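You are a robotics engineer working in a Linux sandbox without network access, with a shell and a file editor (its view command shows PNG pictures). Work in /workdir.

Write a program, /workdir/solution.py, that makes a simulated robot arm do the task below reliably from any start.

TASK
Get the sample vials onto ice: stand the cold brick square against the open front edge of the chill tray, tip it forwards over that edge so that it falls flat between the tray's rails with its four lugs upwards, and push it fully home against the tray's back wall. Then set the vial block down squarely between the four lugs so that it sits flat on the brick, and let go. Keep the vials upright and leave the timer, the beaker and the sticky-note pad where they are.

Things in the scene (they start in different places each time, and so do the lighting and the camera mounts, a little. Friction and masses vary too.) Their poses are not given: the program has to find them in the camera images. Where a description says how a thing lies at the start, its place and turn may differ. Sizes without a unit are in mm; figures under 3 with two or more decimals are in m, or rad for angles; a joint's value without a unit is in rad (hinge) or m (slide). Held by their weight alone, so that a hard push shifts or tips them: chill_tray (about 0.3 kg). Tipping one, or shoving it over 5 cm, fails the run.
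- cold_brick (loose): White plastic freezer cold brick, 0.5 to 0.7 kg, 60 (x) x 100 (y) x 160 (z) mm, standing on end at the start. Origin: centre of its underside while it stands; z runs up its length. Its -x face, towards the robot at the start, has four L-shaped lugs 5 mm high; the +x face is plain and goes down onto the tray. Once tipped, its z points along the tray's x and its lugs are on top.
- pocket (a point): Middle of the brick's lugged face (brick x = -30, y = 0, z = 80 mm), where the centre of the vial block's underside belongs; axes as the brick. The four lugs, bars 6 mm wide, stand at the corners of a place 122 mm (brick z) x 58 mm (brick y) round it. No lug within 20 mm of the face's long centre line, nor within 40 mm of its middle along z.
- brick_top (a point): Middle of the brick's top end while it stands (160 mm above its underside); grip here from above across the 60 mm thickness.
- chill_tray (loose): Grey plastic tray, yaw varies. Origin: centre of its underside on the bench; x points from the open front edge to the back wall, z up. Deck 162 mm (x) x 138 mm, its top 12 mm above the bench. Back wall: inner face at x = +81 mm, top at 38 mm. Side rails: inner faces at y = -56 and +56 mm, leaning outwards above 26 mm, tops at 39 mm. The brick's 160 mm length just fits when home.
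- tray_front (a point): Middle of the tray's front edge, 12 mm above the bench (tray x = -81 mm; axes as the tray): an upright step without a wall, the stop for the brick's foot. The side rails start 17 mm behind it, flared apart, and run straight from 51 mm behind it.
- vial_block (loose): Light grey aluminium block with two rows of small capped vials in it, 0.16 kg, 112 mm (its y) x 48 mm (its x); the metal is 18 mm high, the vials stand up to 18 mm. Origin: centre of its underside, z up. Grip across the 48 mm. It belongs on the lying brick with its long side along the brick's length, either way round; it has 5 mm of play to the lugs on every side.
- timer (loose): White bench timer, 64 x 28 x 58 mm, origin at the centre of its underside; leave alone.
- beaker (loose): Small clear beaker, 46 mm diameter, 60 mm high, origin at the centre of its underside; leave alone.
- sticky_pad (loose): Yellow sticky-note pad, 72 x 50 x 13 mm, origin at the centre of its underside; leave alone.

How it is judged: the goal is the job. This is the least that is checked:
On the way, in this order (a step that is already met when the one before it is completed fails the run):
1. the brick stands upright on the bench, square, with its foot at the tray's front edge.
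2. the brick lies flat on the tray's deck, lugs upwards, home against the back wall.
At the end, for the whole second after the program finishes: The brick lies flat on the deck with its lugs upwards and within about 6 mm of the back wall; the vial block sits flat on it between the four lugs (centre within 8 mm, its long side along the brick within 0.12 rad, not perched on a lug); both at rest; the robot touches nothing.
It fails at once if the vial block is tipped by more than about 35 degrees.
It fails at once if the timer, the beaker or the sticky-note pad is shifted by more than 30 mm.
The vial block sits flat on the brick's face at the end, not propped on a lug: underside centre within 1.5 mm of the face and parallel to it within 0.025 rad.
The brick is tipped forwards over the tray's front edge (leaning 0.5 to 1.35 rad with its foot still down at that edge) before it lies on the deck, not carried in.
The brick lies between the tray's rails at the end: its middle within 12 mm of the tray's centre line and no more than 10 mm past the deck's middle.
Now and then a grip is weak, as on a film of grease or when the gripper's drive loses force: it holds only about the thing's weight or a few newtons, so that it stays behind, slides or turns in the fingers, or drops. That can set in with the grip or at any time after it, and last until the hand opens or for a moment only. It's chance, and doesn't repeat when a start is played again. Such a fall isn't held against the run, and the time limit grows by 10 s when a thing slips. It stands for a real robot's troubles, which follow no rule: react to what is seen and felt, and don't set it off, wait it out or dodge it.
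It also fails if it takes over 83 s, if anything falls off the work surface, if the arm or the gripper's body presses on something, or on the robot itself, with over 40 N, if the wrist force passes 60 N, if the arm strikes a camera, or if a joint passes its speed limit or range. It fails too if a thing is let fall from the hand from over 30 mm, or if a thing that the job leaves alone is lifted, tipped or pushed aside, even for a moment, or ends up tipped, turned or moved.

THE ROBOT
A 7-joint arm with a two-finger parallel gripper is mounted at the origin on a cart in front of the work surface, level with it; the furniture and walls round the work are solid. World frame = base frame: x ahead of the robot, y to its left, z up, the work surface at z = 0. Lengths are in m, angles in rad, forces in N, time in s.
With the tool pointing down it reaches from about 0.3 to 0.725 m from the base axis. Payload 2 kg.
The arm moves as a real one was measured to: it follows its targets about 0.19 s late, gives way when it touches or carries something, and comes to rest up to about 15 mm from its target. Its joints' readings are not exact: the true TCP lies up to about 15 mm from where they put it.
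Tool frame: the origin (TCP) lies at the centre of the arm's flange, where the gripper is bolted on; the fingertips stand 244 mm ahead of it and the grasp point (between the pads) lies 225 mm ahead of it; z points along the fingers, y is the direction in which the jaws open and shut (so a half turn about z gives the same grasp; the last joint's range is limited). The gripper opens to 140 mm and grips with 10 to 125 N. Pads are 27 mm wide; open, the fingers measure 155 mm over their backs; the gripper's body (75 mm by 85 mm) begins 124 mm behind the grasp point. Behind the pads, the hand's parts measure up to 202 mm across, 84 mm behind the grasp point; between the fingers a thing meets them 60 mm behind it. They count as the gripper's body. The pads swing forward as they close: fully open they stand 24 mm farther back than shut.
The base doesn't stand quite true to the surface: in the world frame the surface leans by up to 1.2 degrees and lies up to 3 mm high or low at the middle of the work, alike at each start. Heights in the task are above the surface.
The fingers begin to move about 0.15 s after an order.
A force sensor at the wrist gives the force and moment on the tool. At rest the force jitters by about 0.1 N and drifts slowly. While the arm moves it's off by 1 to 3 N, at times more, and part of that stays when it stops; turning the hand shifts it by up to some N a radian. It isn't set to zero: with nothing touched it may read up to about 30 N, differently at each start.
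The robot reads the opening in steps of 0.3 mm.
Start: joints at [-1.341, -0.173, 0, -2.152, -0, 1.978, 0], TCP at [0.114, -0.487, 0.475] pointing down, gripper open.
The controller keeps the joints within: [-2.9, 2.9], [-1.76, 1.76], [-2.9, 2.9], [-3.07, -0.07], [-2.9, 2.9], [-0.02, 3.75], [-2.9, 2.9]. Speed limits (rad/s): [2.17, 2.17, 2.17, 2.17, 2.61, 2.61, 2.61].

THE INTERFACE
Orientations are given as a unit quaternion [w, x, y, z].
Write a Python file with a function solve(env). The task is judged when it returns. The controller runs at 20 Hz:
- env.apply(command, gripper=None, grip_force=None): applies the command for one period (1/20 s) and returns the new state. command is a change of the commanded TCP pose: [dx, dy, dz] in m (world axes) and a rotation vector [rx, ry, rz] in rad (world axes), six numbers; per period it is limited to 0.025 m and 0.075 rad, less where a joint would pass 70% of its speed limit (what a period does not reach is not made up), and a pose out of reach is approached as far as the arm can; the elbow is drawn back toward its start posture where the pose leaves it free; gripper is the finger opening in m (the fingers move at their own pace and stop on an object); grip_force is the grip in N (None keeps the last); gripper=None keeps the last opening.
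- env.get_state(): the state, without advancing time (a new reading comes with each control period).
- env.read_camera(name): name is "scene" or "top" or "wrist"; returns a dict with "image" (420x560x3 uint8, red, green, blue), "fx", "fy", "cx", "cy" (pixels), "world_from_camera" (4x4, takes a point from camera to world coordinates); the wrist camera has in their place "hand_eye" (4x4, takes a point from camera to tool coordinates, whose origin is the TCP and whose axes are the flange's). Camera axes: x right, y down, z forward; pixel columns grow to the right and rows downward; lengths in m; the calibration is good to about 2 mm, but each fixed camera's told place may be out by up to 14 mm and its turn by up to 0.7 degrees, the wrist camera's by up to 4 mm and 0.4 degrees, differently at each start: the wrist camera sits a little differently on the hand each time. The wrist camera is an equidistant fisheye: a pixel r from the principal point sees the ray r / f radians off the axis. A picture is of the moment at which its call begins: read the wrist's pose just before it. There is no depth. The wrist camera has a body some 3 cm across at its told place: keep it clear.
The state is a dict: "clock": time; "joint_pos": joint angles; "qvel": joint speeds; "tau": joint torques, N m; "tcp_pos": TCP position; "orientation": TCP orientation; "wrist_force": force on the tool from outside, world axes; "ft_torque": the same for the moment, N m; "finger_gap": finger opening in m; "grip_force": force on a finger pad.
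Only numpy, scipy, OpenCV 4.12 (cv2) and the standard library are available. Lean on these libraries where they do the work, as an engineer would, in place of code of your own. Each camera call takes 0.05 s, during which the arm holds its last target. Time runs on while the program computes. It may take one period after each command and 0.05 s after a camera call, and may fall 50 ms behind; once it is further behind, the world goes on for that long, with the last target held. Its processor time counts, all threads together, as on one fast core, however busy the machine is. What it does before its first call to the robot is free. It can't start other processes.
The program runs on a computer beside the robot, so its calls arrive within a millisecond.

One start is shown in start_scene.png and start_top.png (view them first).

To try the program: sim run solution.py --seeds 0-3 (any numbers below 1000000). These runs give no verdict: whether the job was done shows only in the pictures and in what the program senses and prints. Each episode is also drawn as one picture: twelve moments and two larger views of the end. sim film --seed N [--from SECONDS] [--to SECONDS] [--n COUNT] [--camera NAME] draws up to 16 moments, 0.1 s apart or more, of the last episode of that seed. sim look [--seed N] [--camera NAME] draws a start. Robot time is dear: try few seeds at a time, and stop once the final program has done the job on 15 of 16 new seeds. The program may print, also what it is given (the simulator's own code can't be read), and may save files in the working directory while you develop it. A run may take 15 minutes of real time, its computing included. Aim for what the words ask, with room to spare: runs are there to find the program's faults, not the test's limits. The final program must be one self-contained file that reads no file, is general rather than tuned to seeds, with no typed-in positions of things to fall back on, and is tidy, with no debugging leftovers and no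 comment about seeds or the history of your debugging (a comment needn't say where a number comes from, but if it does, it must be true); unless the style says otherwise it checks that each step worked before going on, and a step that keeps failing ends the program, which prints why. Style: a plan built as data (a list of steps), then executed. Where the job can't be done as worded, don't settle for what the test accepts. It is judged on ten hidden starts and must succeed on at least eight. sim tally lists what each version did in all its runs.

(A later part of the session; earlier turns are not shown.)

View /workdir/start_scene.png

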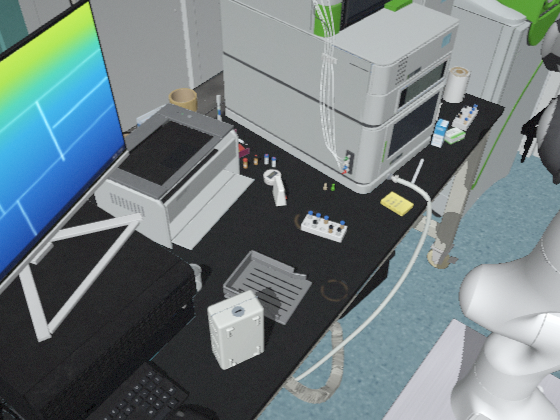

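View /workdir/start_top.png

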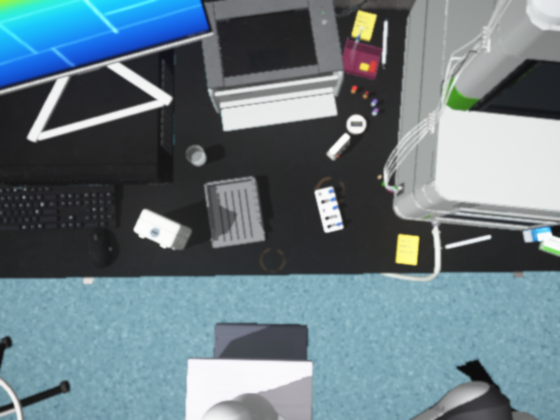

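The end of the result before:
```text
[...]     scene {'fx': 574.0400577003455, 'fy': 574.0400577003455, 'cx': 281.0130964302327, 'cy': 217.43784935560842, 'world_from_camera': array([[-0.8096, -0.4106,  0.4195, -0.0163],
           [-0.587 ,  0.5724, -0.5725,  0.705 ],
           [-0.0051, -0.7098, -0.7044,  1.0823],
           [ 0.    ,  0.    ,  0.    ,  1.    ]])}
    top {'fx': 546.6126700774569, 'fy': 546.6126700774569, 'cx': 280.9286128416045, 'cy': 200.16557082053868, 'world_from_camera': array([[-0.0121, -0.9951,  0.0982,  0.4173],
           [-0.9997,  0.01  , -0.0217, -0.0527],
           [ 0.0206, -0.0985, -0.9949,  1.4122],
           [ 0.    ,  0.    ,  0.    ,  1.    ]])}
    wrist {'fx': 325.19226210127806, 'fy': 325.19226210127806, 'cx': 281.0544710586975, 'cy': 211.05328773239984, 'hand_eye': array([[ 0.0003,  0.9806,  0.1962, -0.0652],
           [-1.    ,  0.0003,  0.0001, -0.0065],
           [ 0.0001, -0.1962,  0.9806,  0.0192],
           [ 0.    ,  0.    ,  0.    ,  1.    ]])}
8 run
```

```bash
cd /workdir; cat > mont.py <<'E'
import pickle,glob,cv2,numpy as np
D=[pickle.load(open(f,'rb')) for f in sorted(glob.glob('data/cap_*.pkl'))]
def grid(ims,c): 
    while len(ims)%c: ims.append(np.zeros_like(ims[0]))
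    return np.vstack([np.hstack(ims[i:i+c]) for i in range(0,len(ims),c)])
cv2.imwrite('pics/m_top.png',grid([cv2.resize(d['top']['image'][90:300,90:460,::-1],None,fx=2,fy=2,interpolation=cv2.INTER_CUBIC) for d in D],2))
cv2.imwrite('pics/m_scene.png',grid([cv2.resize(d['scene']['image'][140:400,140:440,::-1],None,fx=2,fy=2,interpolation=cv2.INTER_CUBIC) for d in D],3))
cv2.imwrite('pics/m_w.png',D[0]['wrist']['image'][:,:,::-1])
E
python3 mont.py
```

View /workdir/pics/m_top.png

View /workdir/pics/m_scene.png

View /workdir/pics/m_w.png

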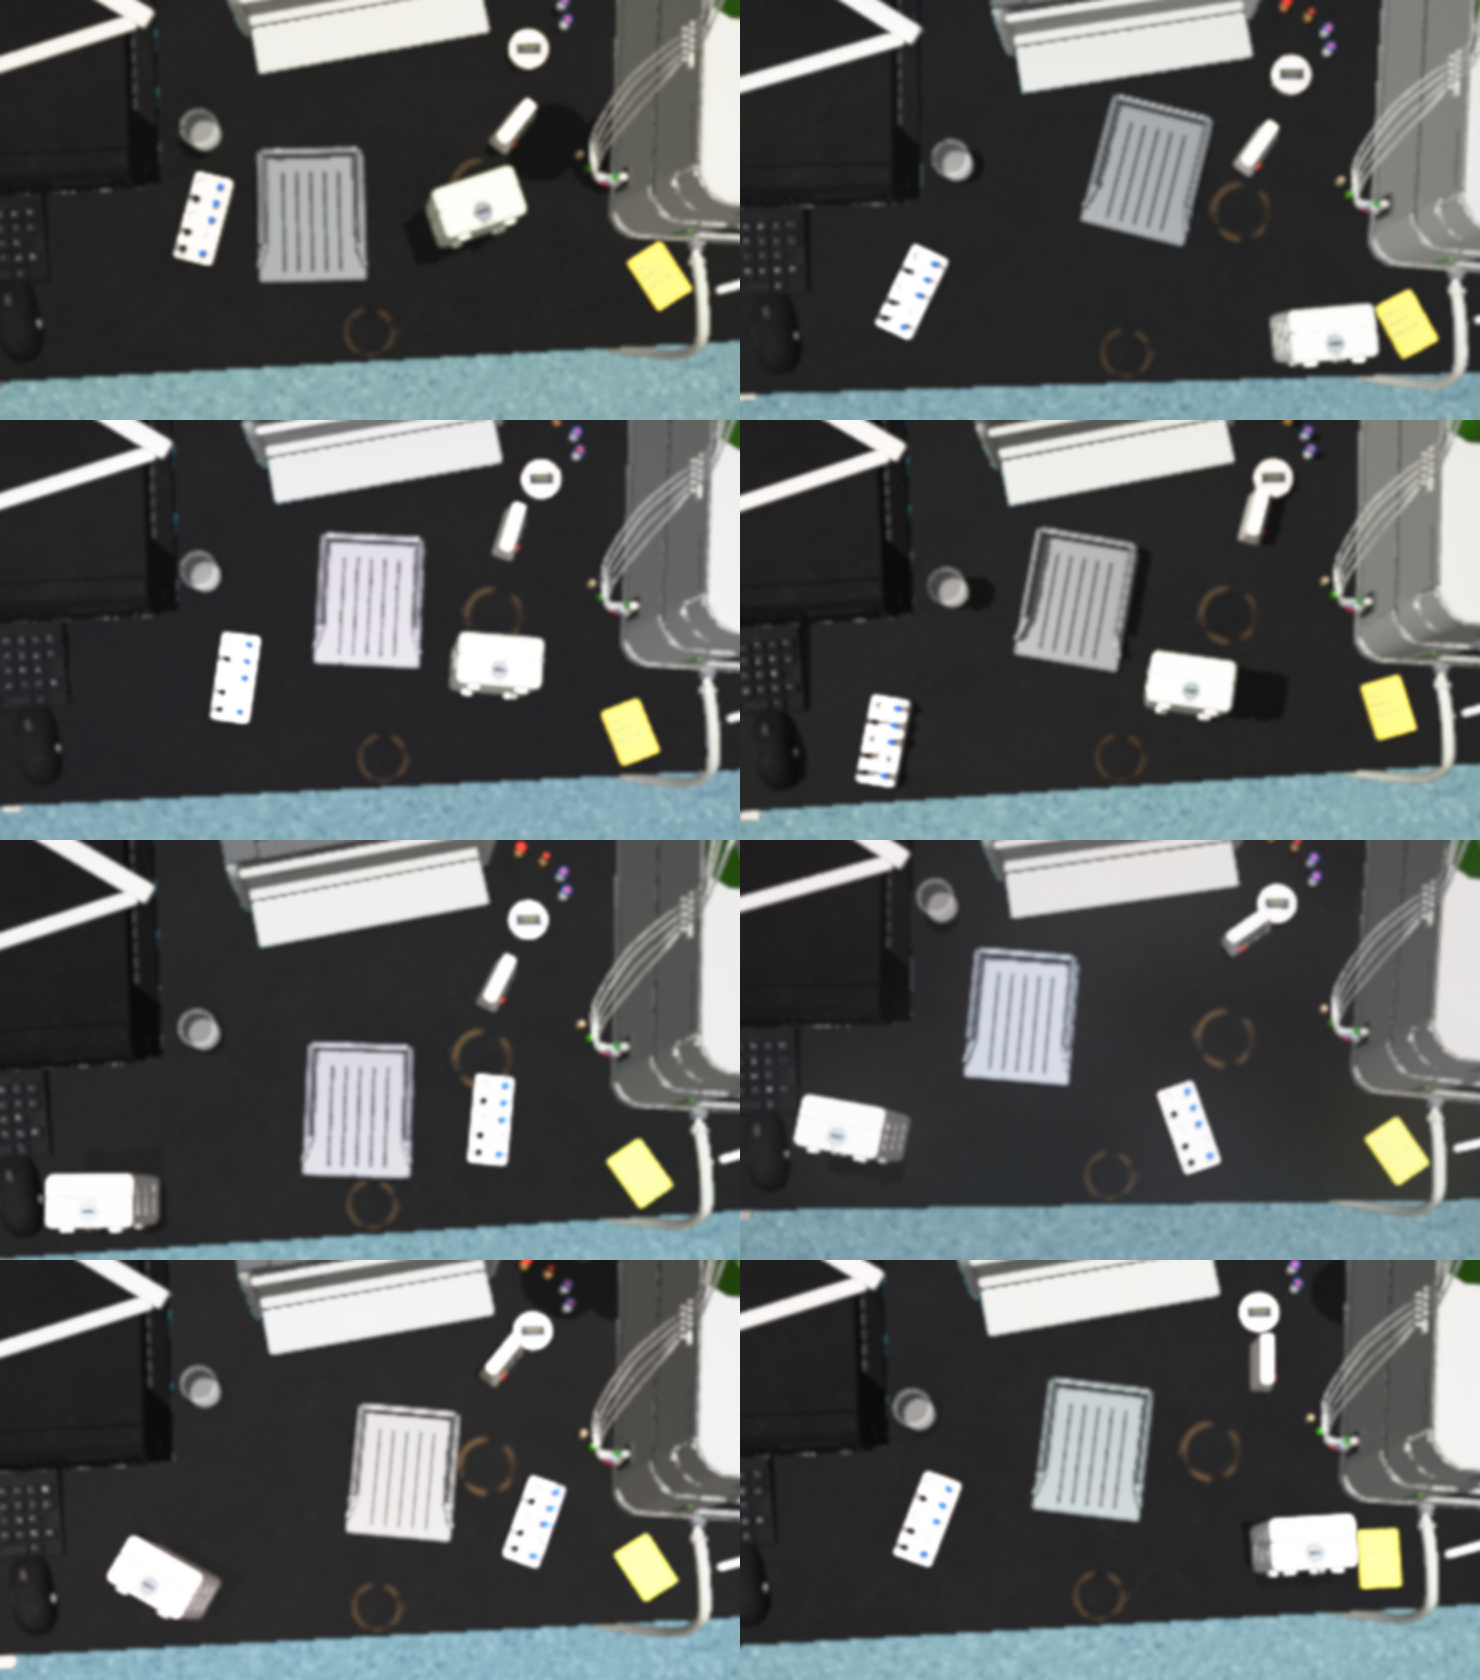

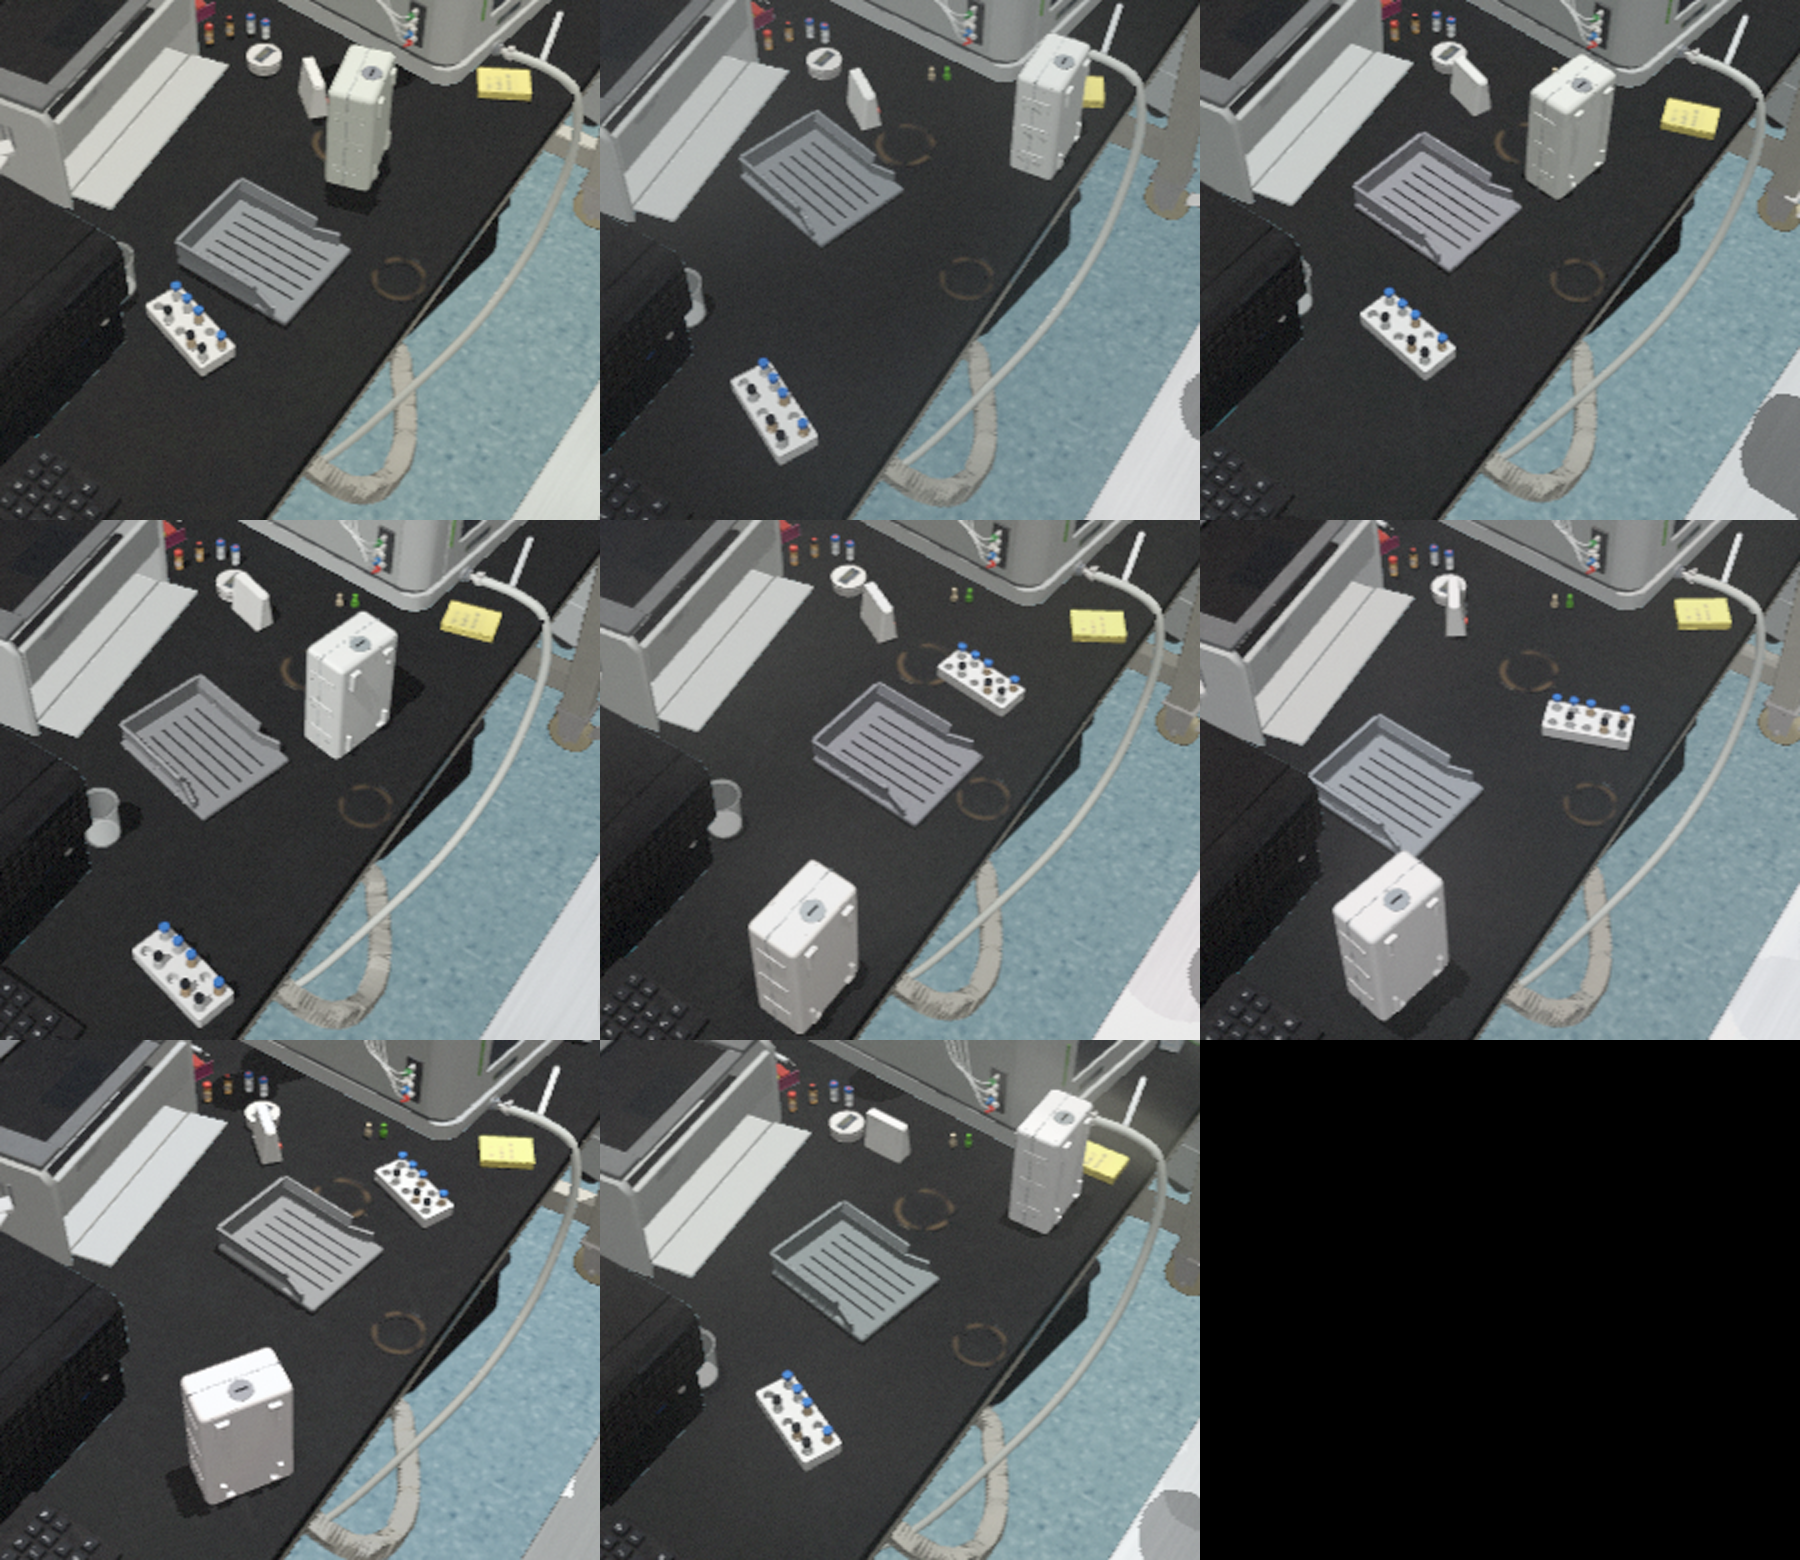

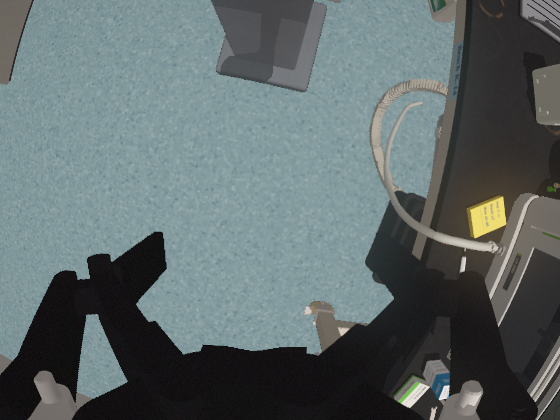

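```bash
cd /workdir; cat > rect.py <<'E'
import pickle,glob,cv2,numpy as np
D=[pickle.load(open(f,'rb')) for f in sorted(glob.glob('data/cap_*.pkl'))]
def rect(c,z,res=0.001):
    X,Y=np.meshgrid(np.arange(0.85,0.3,-res),np.arange(0.45,-0.45,-res),indexing='ij')
    P=np.stack([X,Y,X*0+z,X*0+1],-1)@np.linalg.inv(c['world_from_camera']).T
    u=c['fx']*P[...,0]/P[...,2]+c['cx'];v=c['fy']*P[...,1]/P[...,2]+c['cy']
    im=cv2.remap(c['image'][:,:,::-1].copy(),u.astype('f4'),v.astype('f4'),cv2.INTER_CUBIC)
    for x in np.arange(0.3,0.85,0.1):
        r=int((0.85-x)/res);cv2.line(im,(0,r),(900,r),(0,120,0));cv2.putText(im,'%.1f'%x,(0,r),0,.5,(0,255,0))
    for y in np.arange(-0.4,0.45,0.1):
        r=int((0.45-y)/res);cv2.line(im,(r,0),(r,600),(0,120,0));cv2.putText(im,'%.1f'%y,(r,12),0,.5,(0,255,0))
    return im
cv2.imwrite('pics/r.png',np.vstack([np.hstack([rect(D[i]['top'],0),rect(D[i]['scene'],0)]) for i in (0,1,4)]))
E
python3 rect.py
```

View /workdir/pics/r.png

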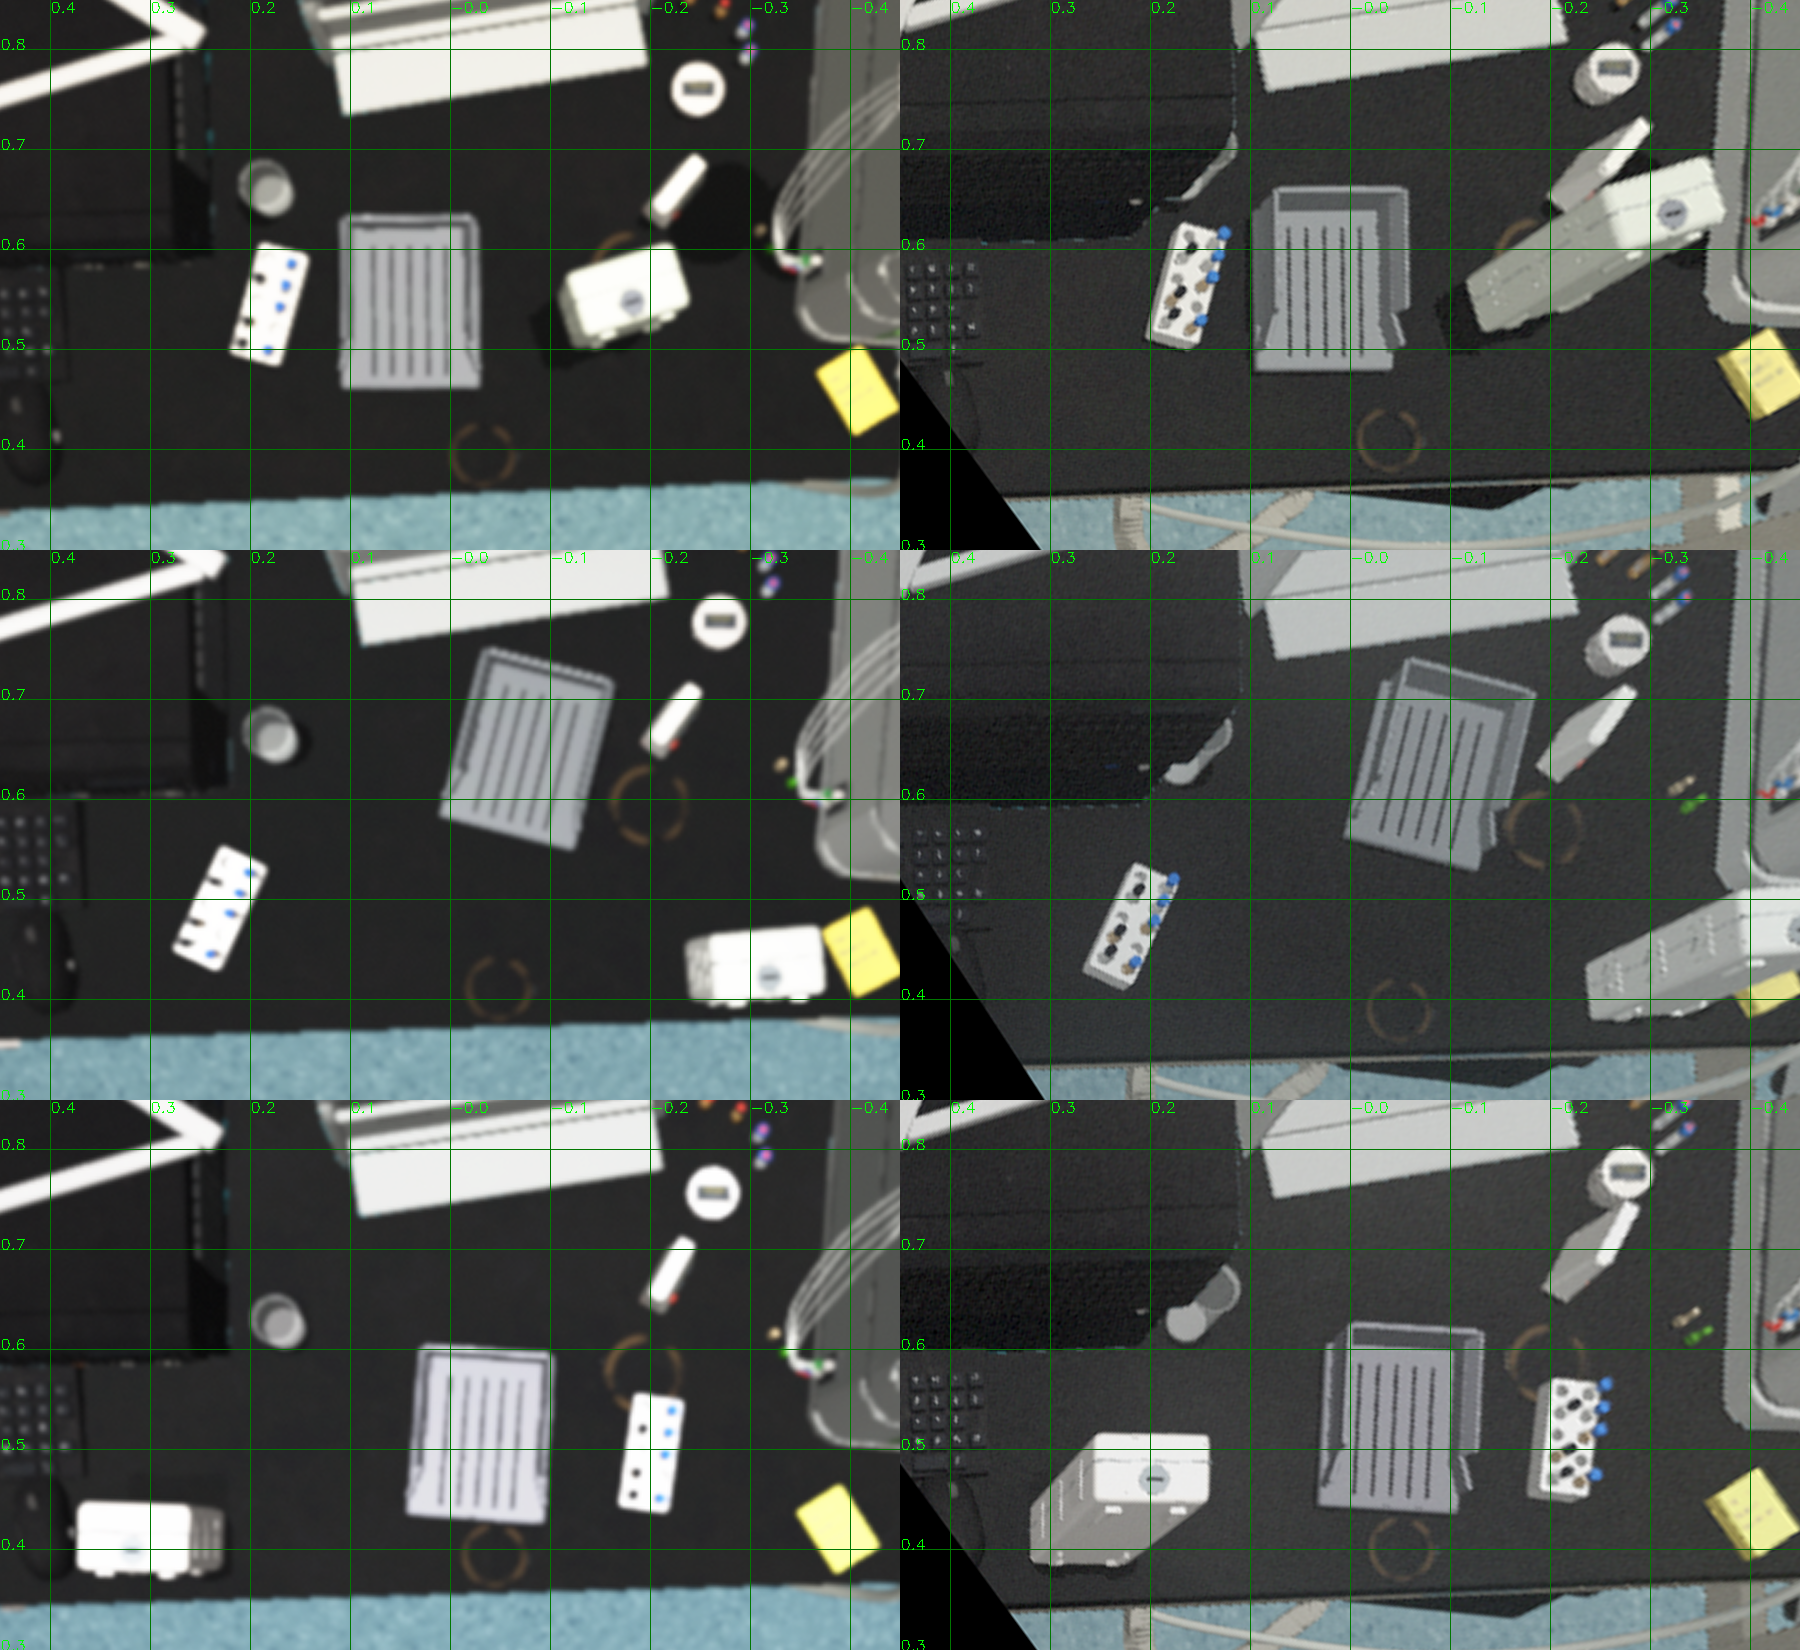

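```bash
cd /workdir; cat > ex1.py <<'E'
import numpy as np, pickle
from scipy.spatial.transform import Rotation as Rot
def down(yaw): return Rot.from_euler('z',yaw)*Rot.from_euler('x',np.pi)
def solve(env):
    s=env.get_state(); log=[]; shots=[]
    C={'p':s['tcp_pos'].copy(),'R':Rot.from_quat(s['orientation'],scalar_first=True)}
    def step(p,R,g=None,f=None):
        s=env.apply(np.r_[p-C['p'],(R*C['R'].inv()).as_rotvec()],g,f); C['p']=p;C['R']=R
        log.append((s,p.copy(),R.as_matrix())); return s
    def wait(t,g=None,f=None):
        for i in range(int(t*20)): step(C['p'],C['R'],g,f)
    def move(p,yaw,T,w=0.8):
        p=np.array(p);p0=C['p'];R0=C['R'];rv=(down(yaw)*R0.inv()).as_rotvec();n=int(T*20)
        for i in range(1,n+1):
            u=0.5-0.5*np.cos(np.pi*i/n); step(p0+u*(p-p0),Rot.from_rotvec(u*rv)*R0)
        wait(w); s=env.get_state()
        print('%.1f'%s['clock'],p,(s['tcp_pos']-p)*1e3,(Rot.from_quat(s['orientation'],scalar_first=True)*C['R'].inv()).as_rotvec(),s['joint_pos'].round(2),s['wrist_force'].round(1))
    def shot(tag):
        s=env.get_state(); shots.append((tag,s,{n:env.read_camera(n) for n in('wrist','top','scene')}))
    np.set_printoptions(precision=3,suppress=True,linewidth=200)
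    shot('start')
    move([.50,.23,.42],-.4,3);shot('block_hi')
    move([.50,.23,.31],-.4,1.2);shot('block_lo')
    move([.62,-.07,.45],-.24,2);shot('tray_hi')
    move([.64,-.07,.36],-.24,1.2);shot('tray_lo')
    wait(1.2,0.0);shot('closed')
    wait(1.0,0.1)
    move([.55,-.05,.42],-.24-np.pi/2,2);shot('tray_side')
    move([.5,-.15,.50],-np.pi/2,1.2,0);
    move([.435,-.28,.50],-np.pi/2,1.2);shot('brick_hi')
    move([.435,-.28,.43],-np.pi/2,1.);shot('brick_mid')
    move([.435,-.28,.362],-np.pi/2,1.);shot('brick_lo')
    wait(1.2,0.0,60);shot('brick_grip')
    move([.435,-.28,.382],-np.pi/2,1.);shot('brick_lift')
    move([.51,-.045,.382],-np.pi/2-.24,2.5);shot('brick_at')
    for i in range(3): move([.51+.002*(i+1),-.045,.382],-np.pi/2-.24,.2)
    for i in range(3): move([.516,-.045+.002*(i+1),.382],-np.pi/2-.24,.2)
    move([.516,-.04,.36],-np.pi/2-.24,2);shot('brick_down')
    wait(1,0.1)
    pickle.dump((log,shots),open('data/ex1.pkl','wb'))
E
sim run ex1.py --seeds 0
python3 - <<'E'
import pickle,cv2,numpy as np
log,shots=pickle.load(open('data/ex1.pkl','rb'))
ims=[cv2.putText(s[2]['wrist']['image'][:,:,::-1].copy(),s[0],(5,20),0,.6,(0,255,0)) for s in shots[1:13]]
cv2.imwrite('pics/a.png',np.vstack([np.hstack(ims[i:i+3]) for i in range(0,12,3)]))
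E
```

View /workdir/pics/a.png

```text
seed 0: ran (41.9 s)
  peaks (forces smoothed over 0.04 s; joint_speed as a share of its limit): {'wrist_N': 9.1, 'joint_speed': 0.47}
  printed:
    4.0 [0.5  0.23 0.42] [-1.903 -3.486 -1.115] [0.01  0.006 0.008] [-0.11  0.01  0.54 -2.09  0.01  2.1   0.82] [  4.1  13.4 -23.7]
    6.1 [0.5  0.23 0.31] [ 2.231 -1.832 -0.479] [-0.001  0.017  0.009] [ 0.17  0.18  0.26 -2.18 -0.05  2.34  0.85] [  4.6  13.7 -23.6]
    9.1 [ 0.62 -0.07  0.45] [-2.573  0.67  -1.421] [-0.021 -0.017 -0.008] [-0.07  0.21 -0.05 -1.76 -0.01  1.98  0.14] [  3.9  12.6 -23.7]
    11.2 [ 0.64 -0.07  0.36] [0.465 0.646 0.687] [-0.017  0.015 -0.001] [-0.08  0.36 -0.03 -1.77 -0.01  2.11  0.14] [  4.   13.1 -23.6]
    16.5 [ 0.55 -0.05  0.42] [ 7.852 -2.098 -3.589] [-0.006 -0.009  0.016] [-0.02  0.05 -0.07 -2.05 -0.    2.11  1.7 ] [  8.4  13.8 -23.8]
    17.9 [ 0.5  -0.15  0.5 ] [ 6.684  5.901 -9.366] [ 0.008 -0.014 -0.034] [-0.15 -0.1  -0.12 -2.04 -0.    1.95  1.33] [  8.2  14.2 -23.7]
    19.9 [ 0.435 -0.28   0.5  ] [ 6.437 -1.145 -2.523] [-0.001 -0.012 -0.011] [-0.38 -0.12 -0.18 -2.03 -0.02  1.93  1.03] [  7.8  13.9 -23.7]
    21.8 [ 0.435 -0.28   0.43 ] [2.264 0.857 0.914] [ 0.003  0.017 -0.008] [-0.47 -0.08 -0.1  -2.16 -0.02  2.06  1.02] [  7.9  14.2 -23.5]
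    23.8 [ 0.435 -0.28   0.362] [2.149 0.804 1.022] [-0.003  0.02  -0.005] [-0.51 -0.   -0.06 -2.25 -0.02  2.24  1.02] [  7.5  13.9 -23.6]
    27.1 [ 0.435 -0.28   0.382] [  2.103   0.728 -16.936] [-0.005  0.016 -0.004] [-0.54 -0.   -0.03 -2.25 -0.02  2.24  1.02] [  7.4  13.4 -29.2]
    30.5 [ 0.51  -0.045  0.382] [ -3.744  -1.485 -12.484] [-0.005  0.007  0.017] [-0.24 -0.04  0.15 -2.29  0.    2.24  1.7 ] [  8.6  13.8 -29.2]
    31.6 [ 0.512 -0.045  0.382] [ -4.577  -1.258 -11.994] [-0.003  0.005  0.017] [-0.2  -0.04  0.11 -2.28  0.    2.24  1.7 ] [  8.5  13.3 -29.1]
    32.6 [ 0.514 -0.045  0.382] [ -4.508  -1.194 -12.084] [-0.002  0.004  0.016] [-0.17 -0.03  0.08 -2.28  0.    2.24  1.7 ] [  8.6  13.3 -29. ]
    33.6 [ 0.516 -0.045  0.382] [ -4.466  -1.147 -12.142] [-0.001  0.004  0.016] [-0.15 -0.03  0.06 -2.27  0.    2.24  1.7 ] [  8.4  13.8 -28.9]
    34.6 [ 0.516 -0.043  0.382] [ -4.294  -1.19  -12.134] [-0.001  0.004  0.016] [-0.13 -0.03  0.05 -2.27  0.    2.24  1.71] [  8.5  13.3 -28.9]
    35.6 [ 0.516 -0.041  0.382] [ -4.13   -1.22  -12.132] [-0.001  0.003  0.015] [-0.12 -0.03  0.04 -2.27  0.    2.24  1.71] [  8.4  13.3 -29.3]
    36.6 [ 0.516 -0.039  0.382] [ -3.969  -1.246 -12.128] [-0.     0.003  0.015] [-0.11 -0.03  0.03 -2.27  0.    2.24  1.72] [  8.4  13.5 -29.2]
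    39.5 [ 0.516 -0.04   0.36 ] [-3.609 -1.108  4.394] [0.001 0.014 0.014] [-0.1  -0.02  0.02 -2.27  0.    2.24  1.72] [  6.9  13.3 -21.3]
seed 0 drawn, picture: /workdir/pics/film_9_0.png
1 run
```

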